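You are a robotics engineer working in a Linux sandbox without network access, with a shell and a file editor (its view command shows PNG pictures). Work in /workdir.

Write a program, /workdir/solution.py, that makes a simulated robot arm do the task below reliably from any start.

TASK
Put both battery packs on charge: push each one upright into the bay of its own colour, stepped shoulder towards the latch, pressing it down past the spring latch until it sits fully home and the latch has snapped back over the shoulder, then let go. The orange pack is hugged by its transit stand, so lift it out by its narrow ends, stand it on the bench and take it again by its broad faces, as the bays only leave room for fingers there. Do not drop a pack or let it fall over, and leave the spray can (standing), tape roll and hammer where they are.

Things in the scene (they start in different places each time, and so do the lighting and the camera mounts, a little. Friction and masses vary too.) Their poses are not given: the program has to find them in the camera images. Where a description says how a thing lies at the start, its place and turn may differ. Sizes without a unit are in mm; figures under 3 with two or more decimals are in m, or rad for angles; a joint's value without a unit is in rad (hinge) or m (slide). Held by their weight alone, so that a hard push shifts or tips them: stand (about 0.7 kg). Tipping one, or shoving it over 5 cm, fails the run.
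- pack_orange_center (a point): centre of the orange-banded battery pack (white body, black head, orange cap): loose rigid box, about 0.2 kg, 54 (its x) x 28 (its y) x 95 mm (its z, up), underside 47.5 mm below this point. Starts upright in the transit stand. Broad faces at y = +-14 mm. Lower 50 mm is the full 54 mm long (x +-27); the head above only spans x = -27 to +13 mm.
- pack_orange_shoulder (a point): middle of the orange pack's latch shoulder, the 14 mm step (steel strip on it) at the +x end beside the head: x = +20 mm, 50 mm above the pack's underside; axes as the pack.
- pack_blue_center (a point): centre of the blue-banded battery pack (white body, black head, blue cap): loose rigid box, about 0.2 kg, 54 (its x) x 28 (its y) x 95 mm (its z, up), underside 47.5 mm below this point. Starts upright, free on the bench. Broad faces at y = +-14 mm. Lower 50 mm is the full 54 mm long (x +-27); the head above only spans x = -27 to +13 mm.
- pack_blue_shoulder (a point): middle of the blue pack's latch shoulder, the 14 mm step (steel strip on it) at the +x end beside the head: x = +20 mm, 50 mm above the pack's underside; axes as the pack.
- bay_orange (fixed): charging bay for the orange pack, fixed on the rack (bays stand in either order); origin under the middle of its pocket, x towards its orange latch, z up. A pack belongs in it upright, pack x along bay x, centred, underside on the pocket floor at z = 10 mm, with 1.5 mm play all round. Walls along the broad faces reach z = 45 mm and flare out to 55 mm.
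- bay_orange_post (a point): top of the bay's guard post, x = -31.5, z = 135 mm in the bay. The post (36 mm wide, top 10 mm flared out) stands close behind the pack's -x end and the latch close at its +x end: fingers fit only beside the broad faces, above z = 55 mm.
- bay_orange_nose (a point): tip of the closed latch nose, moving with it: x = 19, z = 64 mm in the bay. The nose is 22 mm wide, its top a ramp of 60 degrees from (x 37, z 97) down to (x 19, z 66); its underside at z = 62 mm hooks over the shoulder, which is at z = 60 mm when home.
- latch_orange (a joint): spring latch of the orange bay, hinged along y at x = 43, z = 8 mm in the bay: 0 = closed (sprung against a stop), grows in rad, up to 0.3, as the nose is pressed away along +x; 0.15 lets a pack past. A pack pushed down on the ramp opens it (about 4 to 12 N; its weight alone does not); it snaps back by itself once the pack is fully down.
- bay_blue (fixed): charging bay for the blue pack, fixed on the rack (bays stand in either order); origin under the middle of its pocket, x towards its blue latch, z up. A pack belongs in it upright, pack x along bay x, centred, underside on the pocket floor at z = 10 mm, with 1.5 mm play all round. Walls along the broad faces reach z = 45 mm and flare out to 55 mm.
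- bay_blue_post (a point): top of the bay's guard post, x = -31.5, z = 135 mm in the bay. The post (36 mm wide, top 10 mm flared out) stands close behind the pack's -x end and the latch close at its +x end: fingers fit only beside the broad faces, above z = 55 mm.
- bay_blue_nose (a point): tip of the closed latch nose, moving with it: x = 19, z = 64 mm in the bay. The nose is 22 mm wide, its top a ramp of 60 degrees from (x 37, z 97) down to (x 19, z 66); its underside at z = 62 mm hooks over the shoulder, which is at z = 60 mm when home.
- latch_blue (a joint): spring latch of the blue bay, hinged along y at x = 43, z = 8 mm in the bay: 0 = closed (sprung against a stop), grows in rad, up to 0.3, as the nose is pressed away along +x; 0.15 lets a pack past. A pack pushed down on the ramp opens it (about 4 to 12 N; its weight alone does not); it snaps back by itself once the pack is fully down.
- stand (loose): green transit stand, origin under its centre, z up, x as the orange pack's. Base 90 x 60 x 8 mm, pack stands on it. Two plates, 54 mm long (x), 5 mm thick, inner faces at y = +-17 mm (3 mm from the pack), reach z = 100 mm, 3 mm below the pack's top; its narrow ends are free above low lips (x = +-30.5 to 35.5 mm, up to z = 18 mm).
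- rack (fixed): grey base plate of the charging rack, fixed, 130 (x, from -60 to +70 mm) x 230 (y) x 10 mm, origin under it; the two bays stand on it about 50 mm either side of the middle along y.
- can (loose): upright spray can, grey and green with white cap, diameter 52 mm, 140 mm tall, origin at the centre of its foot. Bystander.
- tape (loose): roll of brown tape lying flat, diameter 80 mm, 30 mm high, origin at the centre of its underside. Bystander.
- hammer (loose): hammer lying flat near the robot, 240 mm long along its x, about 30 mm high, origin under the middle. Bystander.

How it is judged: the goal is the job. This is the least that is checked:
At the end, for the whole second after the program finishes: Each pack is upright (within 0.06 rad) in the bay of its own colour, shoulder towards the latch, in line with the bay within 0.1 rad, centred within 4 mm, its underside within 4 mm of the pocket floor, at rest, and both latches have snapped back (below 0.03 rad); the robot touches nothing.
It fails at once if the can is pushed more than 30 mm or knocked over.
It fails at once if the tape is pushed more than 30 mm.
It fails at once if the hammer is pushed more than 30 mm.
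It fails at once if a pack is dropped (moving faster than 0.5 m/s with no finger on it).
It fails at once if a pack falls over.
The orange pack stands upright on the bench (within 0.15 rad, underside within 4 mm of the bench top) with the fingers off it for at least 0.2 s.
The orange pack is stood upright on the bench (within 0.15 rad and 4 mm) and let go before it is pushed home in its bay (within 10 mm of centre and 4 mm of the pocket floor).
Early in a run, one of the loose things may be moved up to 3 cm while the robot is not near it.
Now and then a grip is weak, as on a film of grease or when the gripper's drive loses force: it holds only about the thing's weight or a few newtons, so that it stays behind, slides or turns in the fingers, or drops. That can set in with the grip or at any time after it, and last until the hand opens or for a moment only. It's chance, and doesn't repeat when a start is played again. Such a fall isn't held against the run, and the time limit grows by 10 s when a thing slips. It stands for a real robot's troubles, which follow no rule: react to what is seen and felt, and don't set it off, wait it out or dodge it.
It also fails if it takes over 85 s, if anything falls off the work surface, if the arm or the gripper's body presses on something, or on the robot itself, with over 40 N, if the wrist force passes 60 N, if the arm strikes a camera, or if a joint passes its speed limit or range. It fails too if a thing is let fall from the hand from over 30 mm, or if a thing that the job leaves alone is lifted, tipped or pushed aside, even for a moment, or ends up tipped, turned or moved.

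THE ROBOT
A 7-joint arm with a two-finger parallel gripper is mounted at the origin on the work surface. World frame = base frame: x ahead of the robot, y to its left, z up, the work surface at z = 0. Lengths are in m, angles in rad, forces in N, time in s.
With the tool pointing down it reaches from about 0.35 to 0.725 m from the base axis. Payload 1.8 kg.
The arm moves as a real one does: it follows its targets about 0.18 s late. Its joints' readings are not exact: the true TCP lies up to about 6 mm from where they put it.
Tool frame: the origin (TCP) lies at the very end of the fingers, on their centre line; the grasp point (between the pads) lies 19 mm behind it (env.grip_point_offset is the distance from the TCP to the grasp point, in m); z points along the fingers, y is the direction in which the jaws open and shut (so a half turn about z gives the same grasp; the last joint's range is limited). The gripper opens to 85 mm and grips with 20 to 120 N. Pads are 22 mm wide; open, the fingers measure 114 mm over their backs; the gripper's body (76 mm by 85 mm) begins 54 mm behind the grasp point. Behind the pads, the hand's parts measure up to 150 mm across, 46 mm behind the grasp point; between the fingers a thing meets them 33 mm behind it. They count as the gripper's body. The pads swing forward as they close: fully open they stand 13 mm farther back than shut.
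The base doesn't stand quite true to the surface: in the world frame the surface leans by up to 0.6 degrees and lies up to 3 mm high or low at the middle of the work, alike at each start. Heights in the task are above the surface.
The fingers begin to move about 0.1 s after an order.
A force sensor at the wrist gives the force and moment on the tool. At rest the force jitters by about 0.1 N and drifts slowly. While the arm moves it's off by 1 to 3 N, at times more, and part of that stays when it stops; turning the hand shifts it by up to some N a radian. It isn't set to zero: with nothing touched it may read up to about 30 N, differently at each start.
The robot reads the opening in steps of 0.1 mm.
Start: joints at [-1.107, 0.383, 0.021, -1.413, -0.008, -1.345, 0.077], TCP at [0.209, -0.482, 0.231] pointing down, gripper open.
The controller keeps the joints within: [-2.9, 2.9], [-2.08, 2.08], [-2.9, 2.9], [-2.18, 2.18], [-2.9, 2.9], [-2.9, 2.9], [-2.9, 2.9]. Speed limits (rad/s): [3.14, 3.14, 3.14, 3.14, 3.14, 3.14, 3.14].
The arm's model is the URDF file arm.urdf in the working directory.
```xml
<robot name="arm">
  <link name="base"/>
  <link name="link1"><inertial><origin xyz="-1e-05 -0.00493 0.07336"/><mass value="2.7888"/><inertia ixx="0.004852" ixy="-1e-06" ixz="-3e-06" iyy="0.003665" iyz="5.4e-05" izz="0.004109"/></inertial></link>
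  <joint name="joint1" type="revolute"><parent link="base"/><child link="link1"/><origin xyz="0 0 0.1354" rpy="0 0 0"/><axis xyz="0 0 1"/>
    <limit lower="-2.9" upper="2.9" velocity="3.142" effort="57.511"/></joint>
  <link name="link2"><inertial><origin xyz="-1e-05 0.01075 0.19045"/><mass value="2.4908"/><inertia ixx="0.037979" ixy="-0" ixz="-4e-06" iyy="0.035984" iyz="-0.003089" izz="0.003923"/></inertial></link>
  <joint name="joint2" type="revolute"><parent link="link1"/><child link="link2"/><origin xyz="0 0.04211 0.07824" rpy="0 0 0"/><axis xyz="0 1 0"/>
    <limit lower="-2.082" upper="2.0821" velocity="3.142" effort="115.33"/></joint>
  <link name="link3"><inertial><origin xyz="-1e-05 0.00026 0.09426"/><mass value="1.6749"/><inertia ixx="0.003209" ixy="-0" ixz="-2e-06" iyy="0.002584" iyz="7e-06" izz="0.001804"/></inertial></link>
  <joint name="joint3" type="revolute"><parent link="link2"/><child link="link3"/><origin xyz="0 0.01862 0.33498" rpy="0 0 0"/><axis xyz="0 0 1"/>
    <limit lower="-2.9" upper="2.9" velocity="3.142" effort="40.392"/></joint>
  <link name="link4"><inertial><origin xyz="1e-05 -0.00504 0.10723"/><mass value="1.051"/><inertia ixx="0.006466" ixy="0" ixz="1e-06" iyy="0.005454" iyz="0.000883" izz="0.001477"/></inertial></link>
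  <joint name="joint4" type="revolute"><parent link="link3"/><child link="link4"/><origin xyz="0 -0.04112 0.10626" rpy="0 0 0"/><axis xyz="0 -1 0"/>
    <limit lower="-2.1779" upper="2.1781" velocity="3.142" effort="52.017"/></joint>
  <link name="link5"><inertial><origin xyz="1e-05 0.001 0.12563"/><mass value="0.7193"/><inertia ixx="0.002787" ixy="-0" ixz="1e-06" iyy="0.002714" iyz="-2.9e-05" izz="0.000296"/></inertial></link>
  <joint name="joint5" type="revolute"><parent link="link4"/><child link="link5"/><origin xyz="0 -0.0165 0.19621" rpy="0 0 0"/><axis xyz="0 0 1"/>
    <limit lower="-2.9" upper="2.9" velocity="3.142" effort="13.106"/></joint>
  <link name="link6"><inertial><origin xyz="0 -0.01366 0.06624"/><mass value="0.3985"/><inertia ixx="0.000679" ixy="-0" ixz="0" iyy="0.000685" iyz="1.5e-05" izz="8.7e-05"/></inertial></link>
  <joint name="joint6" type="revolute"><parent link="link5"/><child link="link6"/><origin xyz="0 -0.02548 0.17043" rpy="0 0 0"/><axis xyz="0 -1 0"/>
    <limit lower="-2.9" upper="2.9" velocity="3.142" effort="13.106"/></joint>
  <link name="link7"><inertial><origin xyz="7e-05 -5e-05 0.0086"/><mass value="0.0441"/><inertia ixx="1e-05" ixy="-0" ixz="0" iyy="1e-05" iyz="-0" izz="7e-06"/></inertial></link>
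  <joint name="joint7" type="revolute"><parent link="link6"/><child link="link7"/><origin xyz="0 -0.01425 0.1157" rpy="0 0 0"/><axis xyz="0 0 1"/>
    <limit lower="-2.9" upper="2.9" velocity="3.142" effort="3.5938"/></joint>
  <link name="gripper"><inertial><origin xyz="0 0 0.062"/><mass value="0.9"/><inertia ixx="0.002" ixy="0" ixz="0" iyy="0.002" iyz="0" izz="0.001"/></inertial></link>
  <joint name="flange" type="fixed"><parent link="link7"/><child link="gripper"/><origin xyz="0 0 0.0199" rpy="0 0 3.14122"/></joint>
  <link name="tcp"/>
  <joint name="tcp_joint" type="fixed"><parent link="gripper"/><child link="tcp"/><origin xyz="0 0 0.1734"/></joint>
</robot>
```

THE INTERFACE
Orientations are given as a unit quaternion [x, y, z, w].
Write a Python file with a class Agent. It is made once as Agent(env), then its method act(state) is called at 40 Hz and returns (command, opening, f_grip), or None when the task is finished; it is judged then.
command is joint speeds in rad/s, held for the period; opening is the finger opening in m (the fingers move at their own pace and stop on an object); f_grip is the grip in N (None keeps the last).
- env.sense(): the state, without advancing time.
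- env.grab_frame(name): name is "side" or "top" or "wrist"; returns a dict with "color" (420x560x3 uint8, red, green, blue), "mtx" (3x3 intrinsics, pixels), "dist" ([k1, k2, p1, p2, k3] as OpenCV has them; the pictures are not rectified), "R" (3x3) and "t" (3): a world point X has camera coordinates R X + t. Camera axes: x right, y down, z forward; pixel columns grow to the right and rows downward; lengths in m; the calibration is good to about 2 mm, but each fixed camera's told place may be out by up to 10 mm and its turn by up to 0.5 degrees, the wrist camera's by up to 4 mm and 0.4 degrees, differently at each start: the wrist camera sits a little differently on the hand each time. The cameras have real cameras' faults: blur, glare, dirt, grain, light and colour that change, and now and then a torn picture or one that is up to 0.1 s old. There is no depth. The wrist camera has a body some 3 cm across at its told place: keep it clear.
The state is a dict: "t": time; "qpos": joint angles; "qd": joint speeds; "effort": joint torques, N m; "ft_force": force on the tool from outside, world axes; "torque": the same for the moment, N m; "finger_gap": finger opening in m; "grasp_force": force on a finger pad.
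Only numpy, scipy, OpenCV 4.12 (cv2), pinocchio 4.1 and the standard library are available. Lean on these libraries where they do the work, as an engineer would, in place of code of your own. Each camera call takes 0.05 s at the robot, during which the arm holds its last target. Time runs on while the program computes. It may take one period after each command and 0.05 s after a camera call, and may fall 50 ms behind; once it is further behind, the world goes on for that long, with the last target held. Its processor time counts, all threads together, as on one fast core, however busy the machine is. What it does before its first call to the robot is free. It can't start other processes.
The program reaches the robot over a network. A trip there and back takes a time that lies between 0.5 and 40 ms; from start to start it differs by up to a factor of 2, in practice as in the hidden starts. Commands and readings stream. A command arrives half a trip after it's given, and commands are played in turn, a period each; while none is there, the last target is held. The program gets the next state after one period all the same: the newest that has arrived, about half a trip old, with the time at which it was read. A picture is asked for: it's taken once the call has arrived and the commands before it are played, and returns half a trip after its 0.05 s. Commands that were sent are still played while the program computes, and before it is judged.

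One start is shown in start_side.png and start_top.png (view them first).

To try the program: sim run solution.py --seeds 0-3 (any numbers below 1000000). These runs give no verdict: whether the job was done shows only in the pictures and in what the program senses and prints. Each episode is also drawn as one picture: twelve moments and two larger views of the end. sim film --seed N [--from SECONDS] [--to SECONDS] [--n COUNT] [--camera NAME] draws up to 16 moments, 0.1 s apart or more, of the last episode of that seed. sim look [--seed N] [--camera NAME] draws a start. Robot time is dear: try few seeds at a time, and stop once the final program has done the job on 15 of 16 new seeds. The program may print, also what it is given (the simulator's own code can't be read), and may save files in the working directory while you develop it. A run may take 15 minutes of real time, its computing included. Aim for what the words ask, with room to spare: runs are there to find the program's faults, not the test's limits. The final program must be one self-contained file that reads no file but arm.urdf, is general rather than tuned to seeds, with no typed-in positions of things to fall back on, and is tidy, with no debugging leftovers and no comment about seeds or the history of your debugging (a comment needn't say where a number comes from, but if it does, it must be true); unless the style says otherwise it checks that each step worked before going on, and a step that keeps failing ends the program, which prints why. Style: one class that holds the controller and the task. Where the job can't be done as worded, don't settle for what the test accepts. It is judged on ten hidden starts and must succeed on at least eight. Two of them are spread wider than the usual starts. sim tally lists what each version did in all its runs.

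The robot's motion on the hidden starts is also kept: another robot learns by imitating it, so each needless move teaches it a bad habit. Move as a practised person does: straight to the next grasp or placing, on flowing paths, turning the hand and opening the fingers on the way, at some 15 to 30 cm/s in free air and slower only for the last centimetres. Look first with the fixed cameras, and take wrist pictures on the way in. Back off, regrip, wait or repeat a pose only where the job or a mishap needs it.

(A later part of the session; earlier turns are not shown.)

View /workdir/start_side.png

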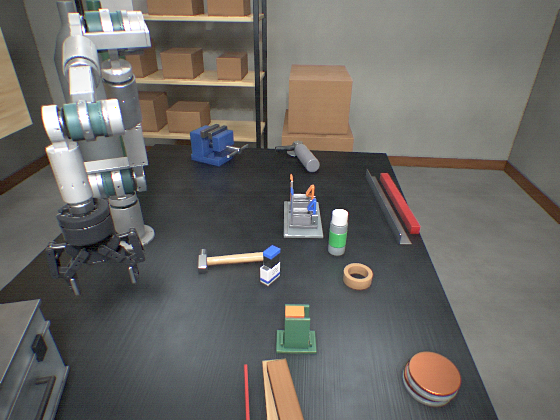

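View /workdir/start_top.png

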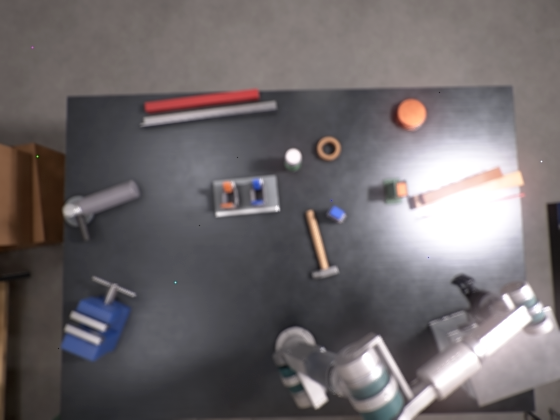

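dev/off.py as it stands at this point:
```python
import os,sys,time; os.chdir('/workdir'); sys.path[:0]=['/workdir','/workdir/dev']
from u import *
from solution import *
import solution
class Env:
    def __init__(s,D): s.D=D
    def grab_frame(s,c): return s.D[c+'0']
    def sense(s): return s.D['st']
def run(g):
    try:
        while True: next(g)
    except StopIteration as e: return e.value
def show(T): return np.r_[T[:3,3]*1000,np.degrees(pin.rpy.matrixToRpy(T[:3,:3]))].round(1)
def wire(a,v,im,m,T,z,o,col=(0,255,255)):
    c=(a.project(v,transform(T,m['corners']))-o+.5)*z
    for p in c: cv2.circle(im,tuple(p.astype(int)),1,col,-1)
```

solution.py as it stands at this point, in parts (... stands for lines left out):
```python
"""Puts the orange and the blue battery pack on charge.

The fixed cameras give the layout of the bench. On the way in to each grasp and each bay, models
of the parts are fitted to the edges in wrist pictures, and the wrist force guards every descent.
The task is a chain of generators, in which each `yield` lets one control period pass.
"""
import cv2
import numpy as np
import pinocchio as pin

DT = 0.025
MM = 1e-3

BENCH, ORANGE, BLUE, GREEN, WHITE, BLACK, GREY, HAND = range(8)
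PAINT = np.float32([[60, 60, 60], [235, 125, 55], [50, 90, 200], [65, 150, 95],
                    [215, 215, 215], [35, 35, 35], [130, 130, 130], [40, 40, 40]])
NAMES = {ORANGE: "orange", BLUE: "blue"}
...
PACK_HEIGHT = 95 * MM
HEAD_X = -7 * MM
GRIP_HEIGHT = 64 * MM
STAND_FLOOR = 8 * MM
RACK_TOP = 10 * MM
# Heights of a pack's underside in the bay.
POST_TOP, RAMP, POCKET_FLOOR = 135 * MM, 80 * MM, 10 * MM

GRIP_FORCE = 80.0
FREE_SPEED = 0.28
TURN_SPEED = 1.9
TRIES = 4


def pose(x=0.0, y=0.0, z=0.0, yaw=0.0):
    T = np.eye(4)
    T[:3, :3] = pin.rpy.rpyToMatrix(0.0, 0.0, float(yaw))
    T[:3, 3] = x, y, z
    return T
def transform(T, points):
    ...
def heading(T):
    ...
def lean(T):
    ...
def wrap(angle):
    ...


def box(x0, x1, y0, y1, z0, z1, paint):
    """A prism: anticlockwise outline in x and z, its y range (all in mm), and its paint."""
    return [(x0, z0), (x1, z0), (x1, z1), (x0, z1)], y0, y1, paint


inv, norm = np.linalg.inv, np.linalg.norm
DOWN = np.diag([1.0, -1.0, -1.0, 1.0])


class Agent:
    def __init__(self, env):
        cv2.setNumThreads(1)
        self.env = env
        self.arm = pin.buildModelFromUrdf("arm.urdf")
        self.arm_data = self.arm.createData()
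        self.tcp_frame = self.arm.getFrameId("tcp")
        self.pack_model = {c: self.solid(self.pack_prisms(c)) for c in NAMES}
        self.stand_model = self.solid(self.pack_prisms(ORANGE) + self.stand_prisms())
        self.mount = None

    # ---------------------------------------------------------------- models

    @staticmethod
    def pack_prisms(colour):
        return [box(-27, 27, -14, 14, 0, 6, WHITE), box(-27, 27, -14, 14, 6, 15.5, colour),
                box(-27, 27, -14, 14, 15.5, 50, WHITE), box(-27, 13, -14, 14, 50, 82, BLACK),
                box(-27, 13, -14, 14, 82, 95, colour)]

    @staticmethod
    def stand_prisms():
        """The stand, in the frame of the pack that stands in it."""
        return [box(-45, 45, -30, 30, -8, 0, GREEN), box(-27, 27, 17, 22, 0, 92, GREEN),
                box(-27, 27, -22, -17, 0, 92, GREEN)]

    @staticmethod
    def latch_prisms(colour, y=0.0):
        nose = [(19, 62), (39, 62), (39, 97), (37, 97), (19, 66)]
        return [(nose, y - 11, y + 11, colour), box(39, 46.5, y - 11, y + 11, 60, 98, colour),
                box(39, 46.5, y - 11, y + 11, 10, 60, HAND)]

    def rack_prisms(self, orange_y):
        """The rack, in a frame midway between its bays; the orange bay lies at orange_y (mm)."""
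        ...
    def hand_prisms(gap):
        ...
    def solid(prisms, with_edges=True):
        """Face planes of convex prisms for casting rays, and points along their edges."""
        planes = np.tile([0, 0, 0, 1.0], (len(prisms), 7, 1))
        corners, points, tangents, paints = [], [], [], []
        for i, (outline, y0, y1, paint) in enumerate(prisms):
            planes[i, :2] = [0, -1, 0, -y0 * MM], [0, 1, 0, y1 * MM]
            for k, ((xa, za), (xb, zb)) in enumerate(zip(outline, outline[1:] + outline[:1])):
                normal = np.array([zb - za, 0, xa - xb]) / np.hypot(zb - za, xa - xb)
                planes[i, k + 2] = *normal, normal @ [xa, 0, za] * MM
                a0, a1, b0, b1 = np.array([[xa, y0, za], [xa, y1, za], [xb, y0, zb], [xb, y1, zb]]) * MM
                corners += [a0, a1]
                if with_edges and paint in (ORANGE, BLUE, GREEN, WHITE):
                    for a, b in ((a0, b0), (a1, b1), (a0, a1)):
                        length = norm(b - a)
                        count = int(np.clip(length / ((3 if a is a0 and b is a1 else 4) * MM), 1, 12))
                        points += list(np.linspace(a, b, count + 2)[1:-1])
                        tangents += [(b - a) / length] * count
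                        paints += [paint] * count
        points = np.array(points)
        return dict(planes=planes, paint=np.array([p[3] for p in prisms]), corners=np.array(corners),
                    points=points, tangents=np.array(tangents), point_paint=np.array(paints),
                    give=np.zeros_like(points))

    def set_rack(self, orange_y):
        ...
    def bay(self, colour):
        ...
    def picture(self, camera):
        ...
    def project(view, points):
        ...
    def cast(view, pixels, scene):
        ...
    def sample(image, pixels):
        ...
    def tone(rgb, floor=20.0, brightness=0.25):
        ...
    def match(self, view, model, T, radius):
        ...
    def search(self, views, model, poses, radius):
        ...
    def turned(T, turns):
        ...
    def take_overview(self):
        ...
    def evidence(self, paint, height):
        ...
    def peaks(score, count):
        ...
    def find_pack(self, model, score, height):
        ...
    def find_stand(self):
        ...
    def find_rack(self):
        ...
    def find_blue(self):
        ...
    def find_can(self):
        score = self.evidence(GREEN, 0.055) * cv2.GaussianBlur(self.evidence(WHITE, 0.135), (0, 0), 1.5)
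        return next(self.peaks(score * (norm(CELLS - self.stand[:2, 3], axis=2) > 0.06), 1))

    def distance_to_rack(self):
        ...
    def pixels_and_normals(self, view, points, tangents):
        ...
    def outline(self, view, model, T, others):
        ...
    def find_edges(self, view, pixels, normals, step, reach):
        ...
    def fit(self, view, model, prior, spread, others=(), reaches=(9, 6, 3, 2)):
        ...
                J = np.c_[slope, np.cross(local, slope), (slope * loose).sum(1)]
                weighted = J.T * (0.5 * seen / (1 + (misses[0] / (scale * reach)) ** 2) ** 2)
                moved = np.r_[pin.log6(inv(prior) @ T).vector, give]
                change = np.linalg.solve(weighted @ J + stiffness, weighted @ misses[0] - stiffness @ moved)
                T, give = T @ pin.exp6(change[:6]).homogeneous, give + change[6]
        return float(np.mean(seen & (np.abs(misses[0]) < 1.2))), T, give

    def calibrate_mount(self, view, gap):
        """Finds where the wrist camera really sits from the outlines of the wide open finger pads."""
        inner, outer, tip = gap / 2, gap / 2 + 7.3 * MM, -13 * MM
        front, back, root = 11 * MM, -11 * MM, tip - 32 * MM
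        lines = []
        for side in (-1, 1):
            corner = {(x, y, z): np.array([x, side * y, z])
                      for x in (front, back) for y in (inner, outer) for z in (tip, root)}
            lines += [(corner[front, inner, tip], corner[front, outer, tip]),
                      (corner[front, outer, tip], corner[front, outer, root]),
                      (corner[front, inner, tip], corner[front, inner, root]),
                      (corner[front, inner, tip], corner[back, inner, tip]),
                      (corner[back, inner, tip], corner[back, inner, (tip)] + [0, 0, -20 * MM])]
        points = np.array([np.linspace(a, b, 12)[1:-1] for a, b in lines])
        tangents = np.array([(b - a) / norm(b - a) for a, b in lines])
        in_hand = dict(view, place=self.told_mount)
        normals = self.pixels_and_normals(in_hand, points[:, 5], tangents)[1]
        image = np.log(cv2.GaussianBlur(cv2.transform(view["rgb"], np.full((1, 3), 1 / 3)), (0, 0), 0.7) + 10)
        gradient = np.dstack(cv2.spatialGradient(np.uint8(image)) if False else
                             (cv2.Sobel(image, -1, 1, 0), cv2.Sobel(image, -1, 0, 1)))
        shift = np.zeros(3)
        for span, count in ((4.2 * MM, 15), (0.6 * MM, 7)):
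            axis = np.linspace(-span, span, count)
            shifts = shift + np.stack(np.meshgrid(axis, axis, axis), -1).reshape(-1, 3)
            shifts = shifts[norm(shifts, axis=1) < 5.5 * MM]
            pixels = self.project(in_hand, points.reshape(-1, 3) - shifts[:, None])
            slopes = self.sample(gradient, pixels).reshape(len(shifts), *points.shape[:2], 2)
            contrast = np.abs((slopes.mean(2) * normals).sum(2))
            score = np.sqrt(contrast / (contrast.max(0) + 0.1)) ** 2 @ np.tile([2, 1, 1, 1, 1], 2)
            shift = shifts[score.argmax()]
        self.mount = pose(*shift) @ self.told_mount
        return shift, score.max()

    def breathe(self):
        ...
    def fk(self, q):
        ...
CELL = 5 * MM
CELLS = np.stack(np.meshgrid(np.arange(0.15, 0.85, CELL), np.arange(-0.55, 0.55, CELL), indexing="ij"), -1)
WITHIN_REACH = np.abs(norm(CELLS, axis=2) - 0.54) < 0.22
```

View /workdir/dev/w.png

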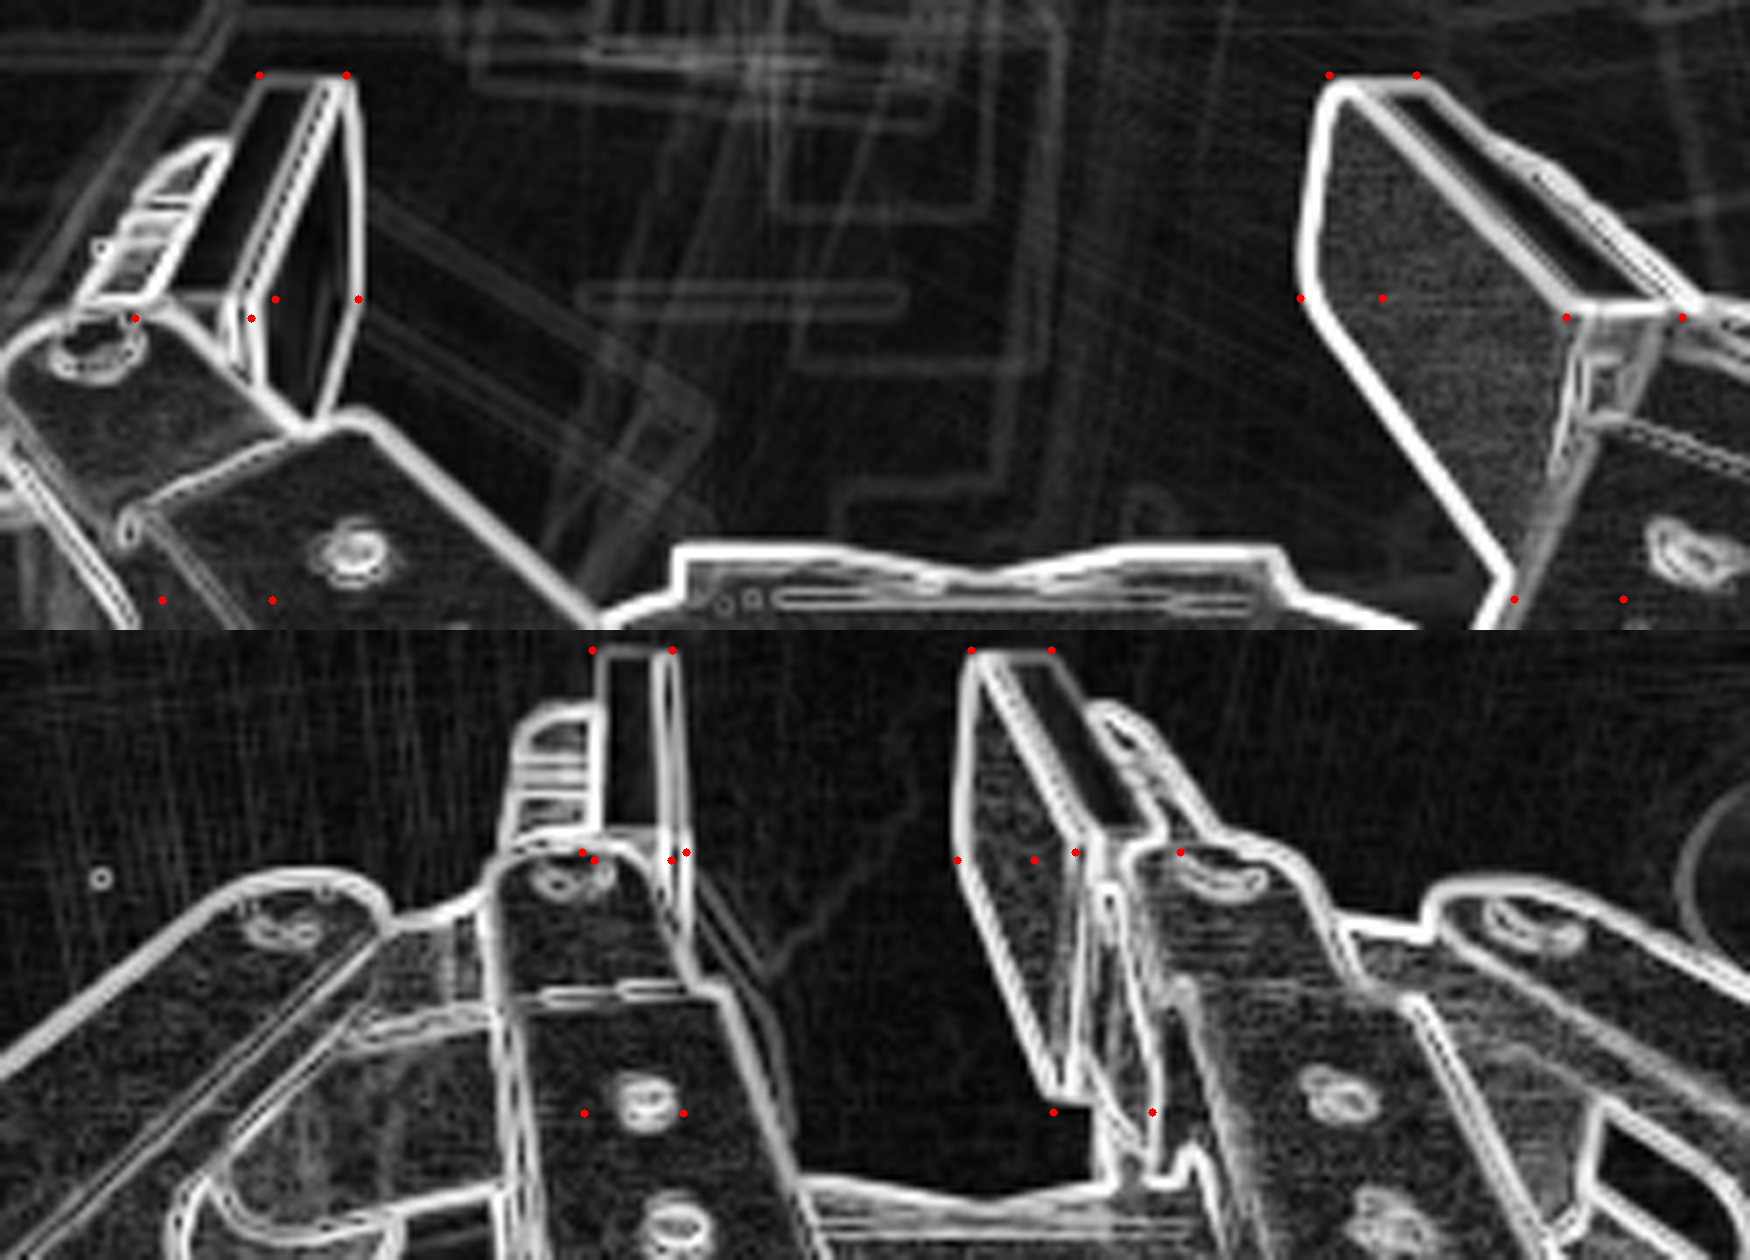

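```bash
cd /workdir/dev; cat > t_pad2.py <<'E'
from off import *
from scipy.optimize import minimize
S=[]
for s in range(18):
    a=Agent(Env(load(f'start_{s}')));w=a.picture('wrist');v=dict(w,place=a.told_mount)
    im=np.log(cv2.GaussianBlur(w['rgb'].mean(2),(0,0),0.7)+10);S.append((v,np.dstack([cv2.Sobel(im,-1,1,0),cv2.Sobel(im,-1,0,1)])))
def lines(p):
    inner,ch,outer,front,back,root,tip=p;L=[]
    for s in (-1,1):
        L+=[((front,s*ch,tip),(front,s*outer,tip)),((front,s*outer,tip),(front,s*outer,root)),((front,s*ch,tip),(front,s*ch,root)),
            ((front,s*inner,tip),(back,s*inner,tip)),((back,s*inner,tip),(back,s*inner,tip-20)),((front,s*ch,root),(front,s*outer,root))]
    return np.array(L)*MM
def con(i,p,sh):
    v,g=S[i];L=lines(p);P=np.linspace(L[:,0],L[:,1],12,axis=1)[:,1:-1];n=a.pixels_and_normals(v,P[:,5],(L[:,1]-L[:,0])*30)[1]
    sl=a.sample(g,a.project(v,P.reshape(-1,3)-sh[:,None]*MM)).reshape(len(sh),-1,10,2)
    return np.abs((sl.mean(2)*n).sum(2))
W=np.tile([2,1,1,1,1,1],2)
def sc(i,p,sh): return np.log1p(con(i,p,sh)/0.1)@W
def G(r,n): x=np.linspace(-r,r,n);return np.stack(np.meshgrid(x,x,x),-1).reshape(-1,3)
p=np.array([42.6,43.8,49.8,11,-10.5,-49,-13.])
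for it in range(4):
    sh=[]
    for i in range(18):
        g=G(7,25);x=g[sc(i,p,g).argmax()];g=x+G(.6,9);sh.append(g[sc(i,p,g).argmax()])
    sh=np.array(sh)
    f=lambda q:-sum(sc(i,np.r_[q,p[6]],sh[i:i+1])[0] for i in range(18))
    r=minimize(f,p[:6],method='Powell',bounds=[(x-1.5,x+1.5) for x in p[:6]],options=dict(xtol=.05,maxiter=3));p[:6]=r.x;print(p,r.fun,sh.mean(0),sh.std(0))
for i in range(18): print(i,sh[i].round(1),con(i,p,sh[i:i+1])[0].round(1))
E
python3 t_pad2.py
```

```text
[ 42.482   43.3883  50.1217  10.8754  -9.5804 -48.7369 -13.    ] -611.0119525621441 [ 1.0157 -0.2009  3.8435] [1.7645 1.6501 1.7941]
[ 42.4352  43.3465  50.1863  10.8505  -9.4292 -48.6328 -13.    ] -617.3786143333228 [ 1.0306 -0.2176  3.8111] [1.7273 1.5854 1.7863]
[ 42.4257  43.3618  50.1933  10.8517  -9.4509 -48.6152 -13.    ] -617.64835349684 [ 1.0139 -0.2009  3.8694] [1.7202 1.6005 1.7044]
[ 42.4112  43.3469  50.1842  10.8655  -9.4288 -48.6185 -13.    ] -617.6735539147797 [ 1.0222 -0.2009  3.8944] [1.7142 1.6005 1.7365]
0 [1.8 2.  3.9] [0.5 1.4 2.7 0.8 1.5 1.1 2.5 0.5 1.  2.7 3.  0.5]
1 [ 2.5 -1.8  4.7] [0.2 0.5 1.8 2.2 2.1 1.3 1.5 1.1 1.1 0.3 0.2 1.1]
2 [ 3.6 -0.9  2.8] [0.5 0.5 0.4 1.1 1.1 1.  1.1 0.7 1.7 0.6 0.7 2.1]
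3 [ 0.  -0.3  5. ] [0.9 0.5 0.2 0.5 0.9 1.4 2.1 0.9 4.  1.9 1.8 2.8]
4 [-0.2 -0.6 -0.3] [0.6 0.8 0.1 0.3 0.3 1.  1.5 0.4 4.4 2.2 2.1 2.7]
5 [-2.2 -1.3  1.8] [0.2 2.2 1.4 1.1 0.9 0.8 0.9 0.5 4.  2.7 3.2 2.9]
6 [ 0.2 -1.8  6.8] [0.3 0.6 1.8 1.5 1.2 1.8 1.1 1.1 0.8 0.1 0.1 0.4]
7 [0.6 0.9 3.9] [0.9 1.  1.8 1.9 1.6 1.9 1.9 1.2 1.6 0.6 0.2 1.1]
8 [1.5 1.  4.4] [0.7 1.  2.5 2.1 1.4 1.4 2.3 1.2 1.  0.2 0.4 0.8]
9 [ 0.6 -2.   4.2] [0.5 1.5 0.7 1.4 1.6 0.5 1.3 0.9 2.2 0.5 0.7 2.4]
10 [3.1 2.2 1.2] [0.4 0.7 1.6 1.6 1.3 1.8 1.3 1.  3.  1.9 1.6 1.2]
11 [ 3.8 -1.5  2.2] [0.4 0.5 0.9 1.3 1.4 1.  1.1 0.5 3.9 2.2 1.9 3. ]
12 [-0.7  0.   5.4] [0.4 2.5 1.2 0.5 2.8 0.9 0.4 0.8 2.3 3.7 3.3 1.9]
13 [ 0.7 -2.5  4.6] [0.6 3.  1.1 1.3 0.2 0.8 1.2 1.2 4.1 2.4 2.6 2.6]
14 [ 2.5 -1.5  3.6] [0.6 1.8 0.9 1.6 1.2 0.7 1.1 1.  2.6 1.1 2.  3.4]
15 [0.  3.5 5. ] [0.8 1.5 0.9 2.  3.1 3.  0.4 0.9 2.6 3.7 3.3 1.8]
16 [2.6 0.4 4.8] [0.5 1.2 0.6 0.5 2.1 1.  0.1 0.7 1.9 2.  2.  1.9]
17 [-1.9  0.3  6.1] [0.4 0.7 2.2 2.  1.5 2.3 1.8 1.3 0.8 0.3 0.2 0.9]
```

```bash
cd /workdir; python3 - <<'E'
s=open('solution.py').read()
head=s[:s.index('    def calibrate_mount')]
head=head.replace('import cv2\nimport numpy','import time\n\nimport cv2\nimport numpy')
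head=head.replace('''GRIP_FORCE = 80.0
FREE_SPEED = 0.28
TURN_SPEED = 1.9
TRIES = 4
''','''# Uncertainty of a pose before a fit: along its axes, about them, and along the model's give.
STANDING_SPREAD = [0.02, 0.02, 0.005, 0.012, 0.012, 0.3, 1.0]
RACK_SPREAD = [0.02, 0.02, 0.006, 0.012, 0.012, 0.2, 0.004]
GOOD_FIT = 0.6

GRIP_FORCE = 80.0
FREE_SPEED = 0.28
TURN_SPEED = 1.8
TRIES = 4

CELL = 5 * MM
CELLS = np.stack(np.meshgrid(np.arange(0.15, 0.85, CELL), np.arange(-0.55, 0.55, CELL), indexing="ij"), -1)
CELL_RADIUS = np.linalg.norm(CELLS, axis=2)
WITHIN_REACH = (CELL_RADIUS > 0.32) & (CELL_RADIUS < 0.76)
''')
head=head.replace('''        self.mount = None

''','''        self.can_model = self.solid(self.can_prisms(), False)
        self.rack_model = self.orange_y = None

        self.views = None                        # the latest pictures of the fixed cameras
        self.told_mount = self.mount = None      # the wrist camera's pose on the hand
        self.stand = self.rack = self.can = None
        self.packs = {}                          # poses of the packs that stand outside the bays
        self.in_stand = True                     # whether the orange pack is still in its stand
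        self.held = None                         # the held pack's pose in the tool frame
        self.held_colour = self.held_width = None

        # The hand's reference, its speed and its goal: x, y, z, yaw, and a small tilt about x and y.
        self.ref = self.goal = self.target = None
        self.speed = np.zeros(6)
        self.z_speed = None                      # None while travelling over the obstacles
        self.opening = 0.085
        self.state = self.hand = self.tare = None
        self.forces = []
        self.period_start = 0.0
        self.task = self.run()

    def act(self, state):
        self.period_start = time.process_time()
        self.state, self.hand = state, self.fk(state["qpos"])
        self.forces = self.forces[-7:] + [np.array(state["ft_force"])]
        try:
            next(self.task)
        except StopIteration:
            return None
        if self.ref is None:
            return np.zeros(7), self.opening, GRIP_FORCE
        self.advance_reference()
        return self.joint_speeds(), self.opening, GRIP_FORCE

''')
head=head.replace('''    @staticmethod
    def latch_prisms''','''    @staticmethod
    def can_prisms():
        """The can, with its axis along y."""
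        ring = np.radians(np.arange(0, 360, 45))
        return [([(r * np.cos(a), r * np.sin(a)) for a in ring], y0, y1, paint) for r, y0, y1, paint in
                ((27, 0, 30, GREY), (27, 30, 80, GREEN), (27, 80, 108, GREY), (23, 108, 140, WHITE))]

    @staticmethod
    def latch_prisms''')
head=head.replace("planes = np.tile([0, 0, 0, 1.0], (len(prisms), 7, 1))","planes = np.tile([0, 0, 0, 1.0], (len(prisms), 2 + max(len(p[0]) for p in prisms), 1))")
head=head.replace('''        return next(self.peaks(score * (norm(CELLS - self.stand[:2, 3], axis=2) > 0.06), 1))
''','''        x, y = next(self.peaks(score * (norm(CELLS - self.stand[:2, 3], axis=2) > 0.06), 1))
        upright = pose(x, y)
        upright[:3, :3] = pin.rpy.rpyToMatrix(np.pi / 2, 0.0, 0.0)
        return (yield from self.search(self.views, self.can_model, [upright], 0.03))
''')
head=head.replace("DOWN = np.diag([1.0, -1.0, -1.0, 1.0])","DOWN = np.diag([1.0, -1.0, -1.0, 1.0])")
tail='''    def calibrate_mount(self):
        """Finds where the wrist camera really sits from the outlines of the wide open finger pads."""
        view = dict(self.picture("wrist"), place=self.told_mount)
        inner, bevel, outer = self.state["finger_gap"] / 2 + np.array([-0.2, 0.7, 7.5]) * MM
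        front, back, tip, root = np.array([11, -9.5, -15, -50.5]) * MM
        pad = np.array([[(front, bevel, tip), (front, outer, tip)], [(front, bevel, root), (front, outer, root)],
                        [(front, outer, tip), (front, outer, root)], [(front, bevel, tip), (front, bevel, root)],
                        [(front, inner, tip), (back, inner, tip)], [(back, inner, tip), (back, inner, root / 1.5)]])
        start, end = np.concatenate([pad, pad * [1, -1, 1]]).swapaxes(0, 1)
        points = np.linspace(start, end, 12, axis=1)[:, 1:-1]
        normals = self.pixels_and_normals(view, points[:, 5], (end - start) / norm(end - start, axis=1)[:, None])[1]
        image = np.log(cv2.GaussianBlur(view["rgb"].mean(2), (0, 0), 0.7) + 10)
        gradient = np.dstack([cv2.Sobel(image, -1, 1, 0), cv2.Sobel(image, -1, 0, 1)])
        shift = np.zeros(3)
        for span, count in ((6.5 * MM, 21), (0.6 * MM, 7)):
            shifts = shift + np.stack(np.meshgrid(*[np.linspace(-span, span, count)] * 3), -1).reshape(-1, 3)
            shifts = shifts[norm(shifts, axis=1) < 7 * MM]
            slopes = self.sample(gradient, self.project(view, points.reshape(-1, 3) - shifts[:, None]))
            contrast = np.abs((slopes.reshape(len(shifts), *points.shape[:2], 2).mean(2) * normals).sum(2))
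            shift = shifts[np.log1p(contrast / 0.1).sum(1).argmax()]
        self.mount = pose(*shift) @ self.told_mount

    # ---------------------------------------------------------------- measuring with the wrist camera

    def in_view(self, model, T):
        """Whether the wrist camera now looks at the whole model past the hand."""
        x, y, depth = transform(inv(self.hand @ self.mount) @ T, model["corners"]).T
        return (np.abs(x) < 1.05 * depth).all() and (y > -0.8 * depth).all() and (y < 0.3 * depth).all()

    def measure_pack(self, view, colour):
        """Updates the pose of a standing pack; it may have been moved since it was last seen."""
        in_stand = colour == ORANGE and self.in_stand
        model = self.stand_model if in_stand else self.pack_model[colour]
        guess = self.upright(self.packs[colour])
        quality, T, _ = self.fit(view, model, guess, STANDING_SPREAD)
        if quality < 0.8:
            for turns, radius in (([0, -0.4, 0.4, np.pi], 0.05), (np.radians(np.arange(0, 360, 15)), 0.015)):
                _, guess = yield from self.search([view], model, self.turned(guess, turns), radius)
                quality, T, _ = max((quality, T, 0), self.fit(view, model, guess, STANDING_SPREAD), key=first)
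                if quality > 0.8:
                    break
        if quality < GOOD_FIT:
            return None
        self.packs[colour] = T
        if in_stand:
            self.stand = T
        return T

    def measure_rack(self, view, others):
        def fit_from(guess):
            return self.fit(view, self.rack_model, guess, RACK_SPREAD, others)

        quality, T, widening = fit_from(self.upright(self.rack))
        if quality < 0.8:
            yield from self.breathe()
            turns = [self.upright(self.rack) @ pose(yaw=turn) for turn in (0, -0.07, 0.07)]
            _, guess = yield from self.search([view], self.rack_model, turns, 0.025)
            quality, T, widening = max((quality, T, widening), fit_from(guess), key=first)
        if quality < GOOD_FIT:
            return None
        self.rack = T
        if abs(widening) > 0.3 * MM:
            self.set_rack(self.orange_y + widening)
        return T

    def measure_held(self, view, others=()):
        """Updates the held pack's pose in the hand, where it can slide along the pads and turn on them."""
        jaw = np.abs(self.held[1, :3]) > 0.7
        spread = np.r_[np.where(jaw, 0.002, 0.006), np.where(jaw, 0.06, 0.012), 1.0]
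        best = 0.0, None, 0.0
        for slide in np.array([0, 8, -8, 16, -16, 24, -22]) * MM:
            guess = view["hand"] @ pose(z=slide) @ self.held
            best = max(best, self.fit(view, self.pack_model[self.held_colour], guess, spread, others), key=first)
            if best[0] > 0.75:
                break
            yield from self.breathe()
        if best[0] < 0.5:
            return None
        self.held = inv(view["hand"]) @ best[1]
        return best[1]

    def latch_angle(self, view, colour, others):
        latch = self.solid(self.latch_prisms(colour))
        latch["give"] = np.cross([0, 1, 0], latch["points"] - np.array([43, 0, 8]) * MM)
        quality, _, angle = self.fit(view, latch, self.bay(colour), [0.5 * MM] * 3 + [0.003] * 3 + [0.1], others)
        return angle if quality > 0.5 else np.inf

    @staticmethod
    def upright(T):
        return pose(*T[:3, 3], heading(T))

    # ---------------------------------------------------------------- arm control

    def fk(self, q):
        pin.framesForwardKinematics(self.arm, self.arm_data, q)
        return self.arm_data.oMf[self.tcp_frame].homogeneous.copy()

    def joint_speeds(self):
        """Takes the joint target to the reference. The elbow swings out when the last joint runs short."""
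        x, y, z, yaw, *tilt = self.ref
        rotation = pin.exp3(np.array([*tilt, 0.0])) @ (pose(yaw=yaw) @ DOWN)[:3, :3]
        twist = np.arctan2(y, x) - yaw
        swing = -np.sign(twist) * ELBOW_SWING * np.clip((abs(twist) - 2.3) / 0.9, 0, 1.2)
        q = self.target.copy()
        q[2] += np.clip(4 * (swing - q[2]), -0.9, 0.9) * DT
        others = [0, 1, 3, 4, 5, 6]
        for _ in range(3):
            T = self.fk(q)
            error = np.r_[[x, y, z] - T[:3, 3], pin.log3(rotation @ T[:3, :3].T)]
            J = pin.computeFrameJacobian(self.arm, self.arm_data, q, self.tcp_frame, pin.LOCAL_WORLD_ALIGNED)[:, others]
            q[others] += np.linalg.solve(J.T @ J + 1e-4 * np.eye(6), J.T @ error)
        q = np.clip(q, self.arm.lowerPositionLimit + 0.04, self.arm.upperPositionLimit - 0.04)
        speeds = (q - self.target) / DT
        speeds /= max(1.0, np.abs(speeds).max() / 2.4)
        self.target += speeds * DT
        return speeds

    def advance_reference(self):
        """Moves the reference one period towards the goal, within limits of speed and acceleration."""
        goal, speeds = self.travel_leg() if self.z_speed is None else (self.goal, (0.06, self.z_speed, TURN_SPEED))
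        axes = slice(0, 2), slice(2, 3), slice(3, 4), slice(4, 6)
        for axis, limit, acceleration in zip(axes, (*speeds, 0.5), (0.9, 1.1, 6.0, 3.0)):
            way = goal[axis] - self.ref[axis]
            left = norm(way) + 1e-9
            wanted = way / left * min(limit, np.sqrt(1.4 * acceleration * left), 10 * left)
            change = wanted - self.speed[axis]
            self.speed[axis] += change * min(1.0, acceleration * DT / (norm(change) + 1e-9))
        self.ref += self.speed * DT

    def travel_leg(self):
        """The next stretch towards the goal: up and over what is in the way, turning meanwhile."""
        way = self.goal - self.ref
        left = norm(way[:2])
        path = self.ref[:2] + np.linspace(0, 1, 40)[:, None] * way[:2]
        needed = self.clear_height(path)
        goal = self.goal.copy()
        goal[2] = max(needed.max() + min(0.015, left), self.goal[2] + min(0.035, 3 * left))
        blocked = np.flatnonzero(needed > self.ref[2] + 2 * MM)
        if len(blocked):
            goal[:2] = path[max(blocked[0] - 1, 0)]
            if blocked[0] == 0:
                goal[3:] = self.ref[3:]
        duration = max(left / FREE_SPEED, 1.1 * abs(way[3]) / TURN_SPEED, 0.05)
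        sink = np.clip((self.ref[2] - goal[2]) / duration, 0.02, 0.2) if left > 0.02 else 0.1
        return goal, (max(left / duration, 0.1), 0.25 if goal[2] > self.ref[2] else sink,
                      np.clip(1.4 * abs(way[3]) / duration, 0.3, TURN_SPEED))

    def obstacles(self, without=None):
        """The tall things on the bench as upright cylinders: centre, radius and height."""
        things = [(self.can[:2, 3], 0.026, 0.14), (self.stand[:2, 3], 0.035, 0.1)]
        things += [(self.bay(colour)[:2, 3], 0.045, self.rack[2, 3] + POST_TOP) for colour in NAMES]
        return things + [(T[:2, 3], 0.03, T[2, 3] + PACK_HEIGHT) for c, T in self.packs.items() if c != without]

    def clear_height(self, path):
        """The least height of the TCP at which hand and load pass over each point of a path."""
        hang = 0.0 if self.held is None else self.held[2, 3]
        height = np.full(len(path), 0.045 + hang)
        for centre, radius, top in self.obstacles():
            distance = norm(path - centre, axis=1) - radius
            height = np.maximum(height, np.where(distance < 0.06, top + hang + 0.012, 0))
            height = np.maximum(height, np.where(distance < 0.1, top - 0.03, 0))
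        return height

    def aim(self, hand, z_speed=None):
        """Sets the goal: reached over the obstacles, or directly if a vertical speed is given."""
        x, y, z = hand[:3, 3]
        yaw, ahead = self.goal[3] + wrap(heading(hand) - self.goal[3]), np.arctan2(y, x)
        if abs(yaw - ahead) > 3.3:
            yaw = ahead + wrap(yaw - ahead)
        tilt = pin.log3(hand[:3, :3] @ (pose(yaw=yaw) @ DOWN)[:3, :3].T)[:2]
        self.goal, self.z_speed = np.r_[x, y, z, yaw, tilt], z_speed

    def halt(self):
        """Stops where the hand is, which also takes the pressure off a contact."""
        self.ref[2] = self.hand[2, 3]
        self.goal, self.speed, self.z_speed = self.ref.copy(), np.zeros(6), 0.1

    def force(self):
        return np.mean(self.forces[-2:], axis=0) - self.tare

    def zero_force(self):
        self.tare = np.mean(self.forces, axis=0)

    def off_goal(self):
        """How far the hand is from its goal across the bench, counting its turn at 4 cm radius."""
        return norm(self.goal[:2] - self.hand[:2, 3]) + 0.04 * abs(wrap(self.goal[3] - heading(self.hand)))

    def breathe(self):
        """Lets a period pass if this one's time for computing is used up."""
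        if time.process_time() - self.period_start > 0.012:
            yield

    def wait(self, done, what, timeout=6.0, max_force=30.0):
        """Lets periods pass until done(), watching the grip and the wrist force."""
        deadline = self.state["t"] + timeout
        while not done():
            if self.held is not None and self.state["finger_gap"] < self.held_width - 6 * MM:
                self.held = None
                raise RuntimeError("the pack slipped out of the fingers")
            if norm(self.force()) > max_force:
                raise RuntimeError(f"the hand met something while {what}")
            if self.state["t"] > deadline:
                raise RuntimeError(f"timed out while {what}")
            yield

    def pause(self, seconds):
        end = self.state["t"] + seconds
        yield from self.wait(lambda: self.state["t"] >= end, "pausing", max_force=np.inf)

    def open_fingers(self, opening):
        self.opening, self.held = opening, None
        clear = min(opening - 2 * MM, self.state["finger_gap"] + 8 * MM)
        yield from self.wait(lambda: self.state["finger_gap"] > clear, "opening the fingers", 2.0, np.inf)

    # ---------------------------------------------------------------- skills

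    def approach(self, hover, visible, measure, what):
        """Travels to hover(), which wrist pictures taken on the way refine until two of them agree."""
        self.aim(hover())
        yield from self.wait(lambda: self.off_goal() < 0.03 or self.off_goal() < 0.14 and visible(), what)
        last = None
        for _ in range(7):
            near = self.off_goal() < 0.008
            found = yield from measure(self.picture("wrist"))
            if found is not None:
                self.aim(hover())
                if near and last is not None and (np.abs(self.goal - last)[:4] < [0.004, 0.004, 0.005, 0.05]).all():
                    return
                last = self.goal.copy()
            yield
            yield from self.wait(lambda: self.off_goal() < (0.008 if last is not None else 0.05), what)
        raise RuntimeError(f"no steady view while {what}")

    def grip_pose(self, colour, narrow):
        """The hand's pose on a pack's head. On the broad faces the camera looks at the shoulder."""
        pack = self.upright(self.packs[colour])
        if not narrow:
            return pack @ pose(-MM, 0, GRIP_HEIGHT) @ DOWN
        ahead = np.arctan2(pack[1, 3], pack[0, 3])
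        grips = [pack @ pose(HEAD_X, 0, GRIP_HEIGHT, turn) @ DOWN for turn in (-np.pi / 2, np.pi / 2)]
        return min(grips, key=lambda grip: abs(ahead + wrap(heading(grip) - ahead) - self.goal[3]))

    def room_for(self, colour, narrow):
        """The least distance between the hand, open round a pack, and the other things."""
        hand = self.grip_pose(colour, narrow)
        parts = (0.0, 0.014, 0.046 if narrow else 0.04), (0.042, 0.02, 0.07), (0.07, 0.038, 0.043)
        room = np.inf
        for centre, radius, top in self.obstacles(without=colour):
            offset = np.abs((centre - hand[:2, 3]) @ hand[:2, :2])
            room = min([room] + [norm(np.maximum(offset - half, 0)) - radius
                                 for rise, *half in parts if GRIP_HEIGHT + rise < top + 3 * MM])
        return room

    def close_on(self, colour, pack, width):
        self.opening, gaps = 0.0, []

        def closed():
            gaps.append(self.state["finger_gap"])
            return len(gaps) > 8 and gaps[-3] - gaps[-1] < 0.3 * MM and gaps[0] - gaps[-1] > 2 * MM

        yield from self.wait(closed, "closing the fingers", 2.0, 45.0)
        if abs(gaps[-1] - width) > 4 * MM:
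            raise RuntimeError(f"the fingers closed to {gaps[-1] / MM:.0f} mm, not on the {NAMES[colour]} pack")
        self.held, self.held_colour, self.held_width = inv(self.hand) @ pack, colour, width
        self.held[1, 3] = -(self.held[1, :3] @ [HEAD_X, 0, GRIP_HEIGHT])
        self.packs.pop(colour, None)

    def take(self, colour, narrow):
        """Goes to a standing pack and grips its head by the narrow ends or by the broad faces."""
        width = 0.04 if narrow else 0.028
        what = f"reaching for the {NAMES[colour]} pack"
        self.opening = width + 0.018
        rise = PACK_HEIGHT - GRIP_HEIGHT + 0.012
        yield from self.approach(lambda: pose(z=rise) @ self.grip_pose(colour, narrow),
                                 lambda: self.in_view(self.pack_model[colour], self.packs[colour]),
                                 lambda view: self.measure_pack(view, colour), what)
        yield from self.wait(lambda: norm(self.goal[:2] - self.ref[:2]) < 1.5 * MM, what)
        self.zero_force()
        self.aim(self.grip_pose(colour, narrow), 0.09)
        yield from self.wait(lambda: self.hand[2, 3] < self.goal[2] + 5 * MM, what, max_force=9.0)
        yield from self.close_on(colour, self.packs[colour], width)

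    def turn_and_retake(self, colour):
        """Turns the open fingers round the head of the pack just set down, and grips its broad faces."""
        what = f"turning the hand round the {NAMES[colour]} pack"
        yield from self.wait(lambda: self.state["finger_gap"] > 0.054, what)
        self.zero_force()
        self.aim(self.grip_pose(colour, False), 0.05)
        yield from self.wait(lambda: self.off_goal() < 0.012, what, max_force=12.0)
        self.opening = 0.046
        if (yield from self.measure_pack(self.picture("wrist"), colour)) is None:
            raise RuntimeError(f"the {NAMES[colour]} pack is not standing where it was put")
        self.aim(self.grip_pose(colour, False), 0.05)
        yield from self.wait(lambda: self.off_goal() < 0.003, what, max_force=12.0)
        yield from self.close_on(colour, self.packs[colour], 0.028)

    def lift(self, hand):
        """Sets off with the gripped pack towards a pose of the hand, and checks that it comes along."""
        start, gripped = self.hand[2, 3], self.held[2, 3]
        self.aim(hand)
        yield from self.wait(lambda: self.hand[2, 3] > start + 0.012, "lifting the pack")
        stand = self.solid(self.stand_prisms(), False), self.stand
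        seen = yield from self.measure_held(self.picture("wrist"), [stand])
        if seen is not None and self.held[2, 3] > gripped + 8 * MM:
            raise RuntimeError("the pack slides in the fingers")

    def free_spot(self, colour):
        """The place on the way to the pack's bay that leaves room for standing it and turning the hand."""
        points = np.dstack([CELLS, np.full(CELLS.shape[:2], 0.015)])
        busy = np.zeros(CELLS.shape[:2], bool)
        for view in self.views:
            busy |= self.sample(view["busy"], self.project(view, points)) > 0.5
        room = cv2.distanceTransform(np.uint8(~busy), cv2.DIST_L2, 5) * CELL - 0.03
        room = np.minimum(room, self.distance_to_rack() - 0.03)
        for centre, radius, top in self.obstacles():
            room = np.minimum(room, norm(CELLS - centre, axis=2) - radius - (0.075 if top > 0.11 else 0.052))
        way = norm(CELLS - self.hand[:2, 3], axis=2) + norm(CELLS - self.bay(colour)[:2, 3], axis=2)
        cost = way + 15 * np.maximum(0.05 - room, 0) - 0.3 * np.minimum(room, 0.08)
        cost[(CELL_RADIUS < 0.38) | (CELL_RADIUS > 0.68)] = np.inf
        best = np.unravel_index(cost.argmin(), cost.shape)
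        if room[best] < 0.012:
            raise RuntimeError("there is no free spot on the bench")
        return CELLS[best]

    def lower_until_touch(self, height, what, press, speed):
        """Lowers the hand quickly to just above the height, then creeps on until the pack bears."""
        self.goal[2], self.z_speed = height + 5 * MM, speed
        yield from self.wait(lambda: self.ref[2] < height + 7 * MM or self.force()[2] > press, what)
        self.goal[2], self.z_speed = height - 8 * MM, 0.012
        yield from self.wait(lambda: self.force()[2] > press or self.hand[2, 3] < height - 6 * MM, what)
        touched = self.force()[2] > press
        self.halt()
        return touched

    def stand_on_bench(self, colour, bench):
        """Carries the pack just gripped to a free spot, stands it there facing like its bay, and lets go."""
        what = f"standing the {NAMES[colour]} pack on the bench"
        place = pose(*self.free_spot(colour), bench, heading(self.rack))
        yield from self.lift(pose(z=0.03) @ place @ inv(self.held))
        self.aim(pose(z=0.03) @ place @ inv(self.held))
        yield from self.wait(lambda: norm(self.goal[:2] - self.ref[:2]) < 0.025, what)
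        if colour == ORANGE:
            self.in_stand = False
        yield from self.measure_held(self.picture("wrist"))
        self.aim(pose(z=0.03) @ place @ inv(self.held))
        yield from self.wait(lambda: norm(self.goal[:2] - self.ref[:2]) < 0.004, what)
        self.zero_force()
        self.aim(place @ inv(self.held), 0.15)
        if not (yield from self.lower_until_touch(self.goal[2], what, 5.0, 0.15)):
            raise RuntimeError(f"no bench was felt while {what}")
        self.packs[colour] = self.hand @ self.held
        yield from self.open_fingers(0.068)

    def insert(self, colour):
        """Carries the pack just gripped to its bay and presses it home."""
        what = f"carrying the {NAMES[colour]} pack to its bay"

        def hand_at(height):
            return self.bay(colour) @ pose(z=height) @ inv(self.held)

        def measure(view):
            pack = yield from self.measure_held(view)
            if pack is not None:
                yield from self.breathe()
                return (yield from self.measure_rack(view, [(self.pack_model[colour], pack)]))

        yield from self.lift(hand_at(POST_TOP + 0.012))
        yield from self.approach(lambda: hand_at(POST_TOP + 0.012),
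                                 lambda: self.in_view(self.rack_model, self.rack), measure, what)
        yield from self.wait(lambda: norm(self.goal[:2] - self.ref[:2]) < 1.5 * MM, what)
        self.zero_force()
        yield from self.press_home(colour)

    def press_home(self, colour):
        """Presses the held pack down its bay, giving way sideways, until it bears on the pocket floor."""
        bay, dodge = self.bay(colour), np.zeros(2)
        home = (bay @ pose(z=POCKET_FLOOR) @ inv(self.held))[2, 3]

        def step():
            force, height = self.force(), POCKET_FLOOR + self.ref[2] - home
            sideways = force[:2] @ bay[:2, :2]
            dodge[:] += 0.4 * MM * DT * np.sign(sideways) * np.maximum(np.abs(sideways) - [8, 3], 0)
            speed = np.interp(height, [POCKET_FLOOR + 3 * MM, POCKET_FLOOR + 0.012, RAMP + 0.005, RAMP + 0.025],
                              [0.009, 0.05, 0.05, 0.1])
            self.aim(bay @ pose(*dodge, height) @ inv(self.held), speed * np.clip((26 - force[2]) / 12, 0.1, 1))
            self.goal[2] = home - 7 * MM
            bears = force[2] > (14 if self.hand[2, 3] < home + 4 * MM else 26)
            return bears or self.hand[2, 3] < home - 5 * MM

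        yield from self.wait(step, f"pressing the {NAMES[colour]} pack home", 8.0, 40.0)
        self.halt()
        self.opening = 0.042
        view = self.picture("wrist")
        pack = yield from self.measure_held(view)
        others = [(self.pack_model[colour], pack)]
        yield from self.measure_rack(view, others)
        angle = self.latch_angle(view, colour, others)
        self.note("home", inv(self.bay(colour)) @ pack, angle)
        yield from self.open_fingers(0.042)

    def note(self, *a):
        pass

    # ---------------------------------------------------------------- the task

    def survey(self):
        yield from self.take_overview()
        self.calibrate_mount()
        stand_score, self.stand = yield from self.find_stand()
        rack_score, self.rack = yield from self.find_rack()
        blue_score, blue = yield from self.find_blue()
        can_score, self.can = yield from self.find_can()
        self.packs = {ORANGE: self.stand, BLUE: blue}

    def charge(self, colour):
        if colour == ORANGE and self.in_stand or self.room_for(colour, False) < min(0.008, self.room_for(colour, True)):
            bench = self.packs[colour][2, 3] - (STAND_FLOOR if colour == ORANGE and self.in_stand else 0)
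            yield from self.take(colour, True)
            yield from self.stand_on_bench(colour, bench)
            yield from self.turn_and_retake(colour)
        else:
            yield from self.take(colour, False)
        yield from self.insert(colour)

    def run(self):
        yield
        yield from self.survey()
        yield
        # By now the joints have settled on the controller's target, which is tracked from here on.
        self.target = np.array(self.state["qpos"], float)
        self.ref = np.r_[self.hand[:3, 3], heading(self.hand), self.hand[1, 2], -self.hand[0, 2]]
        self.goal = self.ref.copy()
        self.zero_force()
        try:
            for colour in (ORANGE, BLUE):
                yield from self.charge(colour)
                self.goal[2], self.z_speed = self.rack[2, 3] + POST_TOP + 0.025, 0.25
                if colour == ORANGE:
                    yield from self.take_overview()
                    _, self.packs[BLUE] = yield from self.find_blue()
                    _, self.can = yield from self.find_can()
            yield from self.wait(lambda: self.hand[2, 3] > self.goal[2] - 0.01, "leaving")
        except RuntimeError as trouble:
            print("Giving up:", trouble)
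            self.halt()
            yield
'''
s=head+tail
s=s.replace("inv, norm = np","def first(items):\n    return items[0]\n\n\ninv, norm = np").replace("TRIES = 4","ELBOW_SWING = 0.6\nTRIES = 4")
open('solution.py','w').write(s)
E
cd dev; cat > t_ik.py <<'E'
from off import *
a=Agent(None)
for xy in ((.45,-.15),(.62,0.0),(.4,0.05)):
 for z in (.064,.2):
  for sg in (1,-1):
    a.target=np.array([0,.4,0,-1.5,0,-1.2,0.]);out=[]
    for tw in np.linspace(0,3.3,200).tolist()+[3.3]*40:
        a.ref=np.r_[xy,z,np.arctan2(xy[1],xy[0])-sg*tw,0,0];a.joint_speeds()
    print(xy,z,sg,a.target,show(a.fk(a.target)),np.degrees(wrap(a.ref[3])))
E
python3 t_ik.py
```

```text
(0.45, -0.15) 0.064 1 [ 0.1979  0.6607 -0.6652 -1.6925  0.4814 -0.9581  2.86  ] [ 450. -150.   64.  180.    0.  159.] 152.48897878390633
(0.45, -0.15) 0.064 -1 [-0.7549  0.4117  0.6652 -1.9468 -0.3235 -0.89   -2.86  ] [ 450.  -150.    64.  -180.     0.   168.3] 170.64112357024965
(0.45, -0.15) 0.2 1 [ 0.2108  0.4723 -0.6652 -1.5178  0.2998 -1.2553  2.86  ] [ 450.  -150.   200.   180.    -0.   167.8] 152.48897878390633
(0.45, -0.15) 0.2 -1 [-0.7765  0.2364  0.6652 -1.7361 -0.1544 -1.2221 -2.86  ] [ 450.  -150.   200.  -180.    -0.   159.8] 170.64112357024965
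(0.62, 0.0) 0.064 1 [ 0.3731  0.9296 -0.6652 -1.1898  0.5596 -1.1994  2.86  ] [620.   -0.   64.  180.    0.  179.6] 170.92392760682836
(0.62, 0.0) 0.064 -1 [-0.3476  0.7004  0.6652 -1.4643 -0.4545 -1.1341 -2.86  ] [ 620.     0.    64.  -180.     0.  -173.4] -170.92392760682836
(0.62, 0.0) 0.2 1 [ 0.3431  0.8042 -0.6652 -0.9968  0.4631 -1.4715  2.86  ] [ 620.    -0.   200.  -180.     0.  -175.6] 170.92392760682836
(0.62, 0.0) 0.2 -1 [-0.3255  0.5806  0.6652 -1.2516 -0.3494 -1.4228 -2.86  ] [ 620.     0.   200.  -180.     0.  -178.4] -170.92392760682836
(0.4, 0.05) 0.064 1 [ 0.7126  0.5245 -0.6652 -1.9042  0.4218 -0.8558  2.86  ] [ 400.    50.    64.   180.    -0.  -173.6] 178.0489439557301
(0.4, 0.05) 0.064 -1 [-0.3336  0.2708  0.6652 -2.1379 -0.233  -0.7968 -2.86  ] [ 403.1   50.7   65.5  180.     0.3 -168.8] -163.7989112579266
(0.4, 0.05) 0.2 1 [ 0.7565  0.297  -0.6652 -1.7241  0.196  -1.1879  2.86  ] [ 400.    50.   200.   180.    -0.  -161.6] 178.0489439557301
(0.4, 0.05) 0.2 -1 [-0.3868  0.0651  0.6652 -1.9195 -0.0436 -1.1712 -2.86  ] [ 400.    50.   200.  -180.    -0.  -179.3] -163.7989112579266
```

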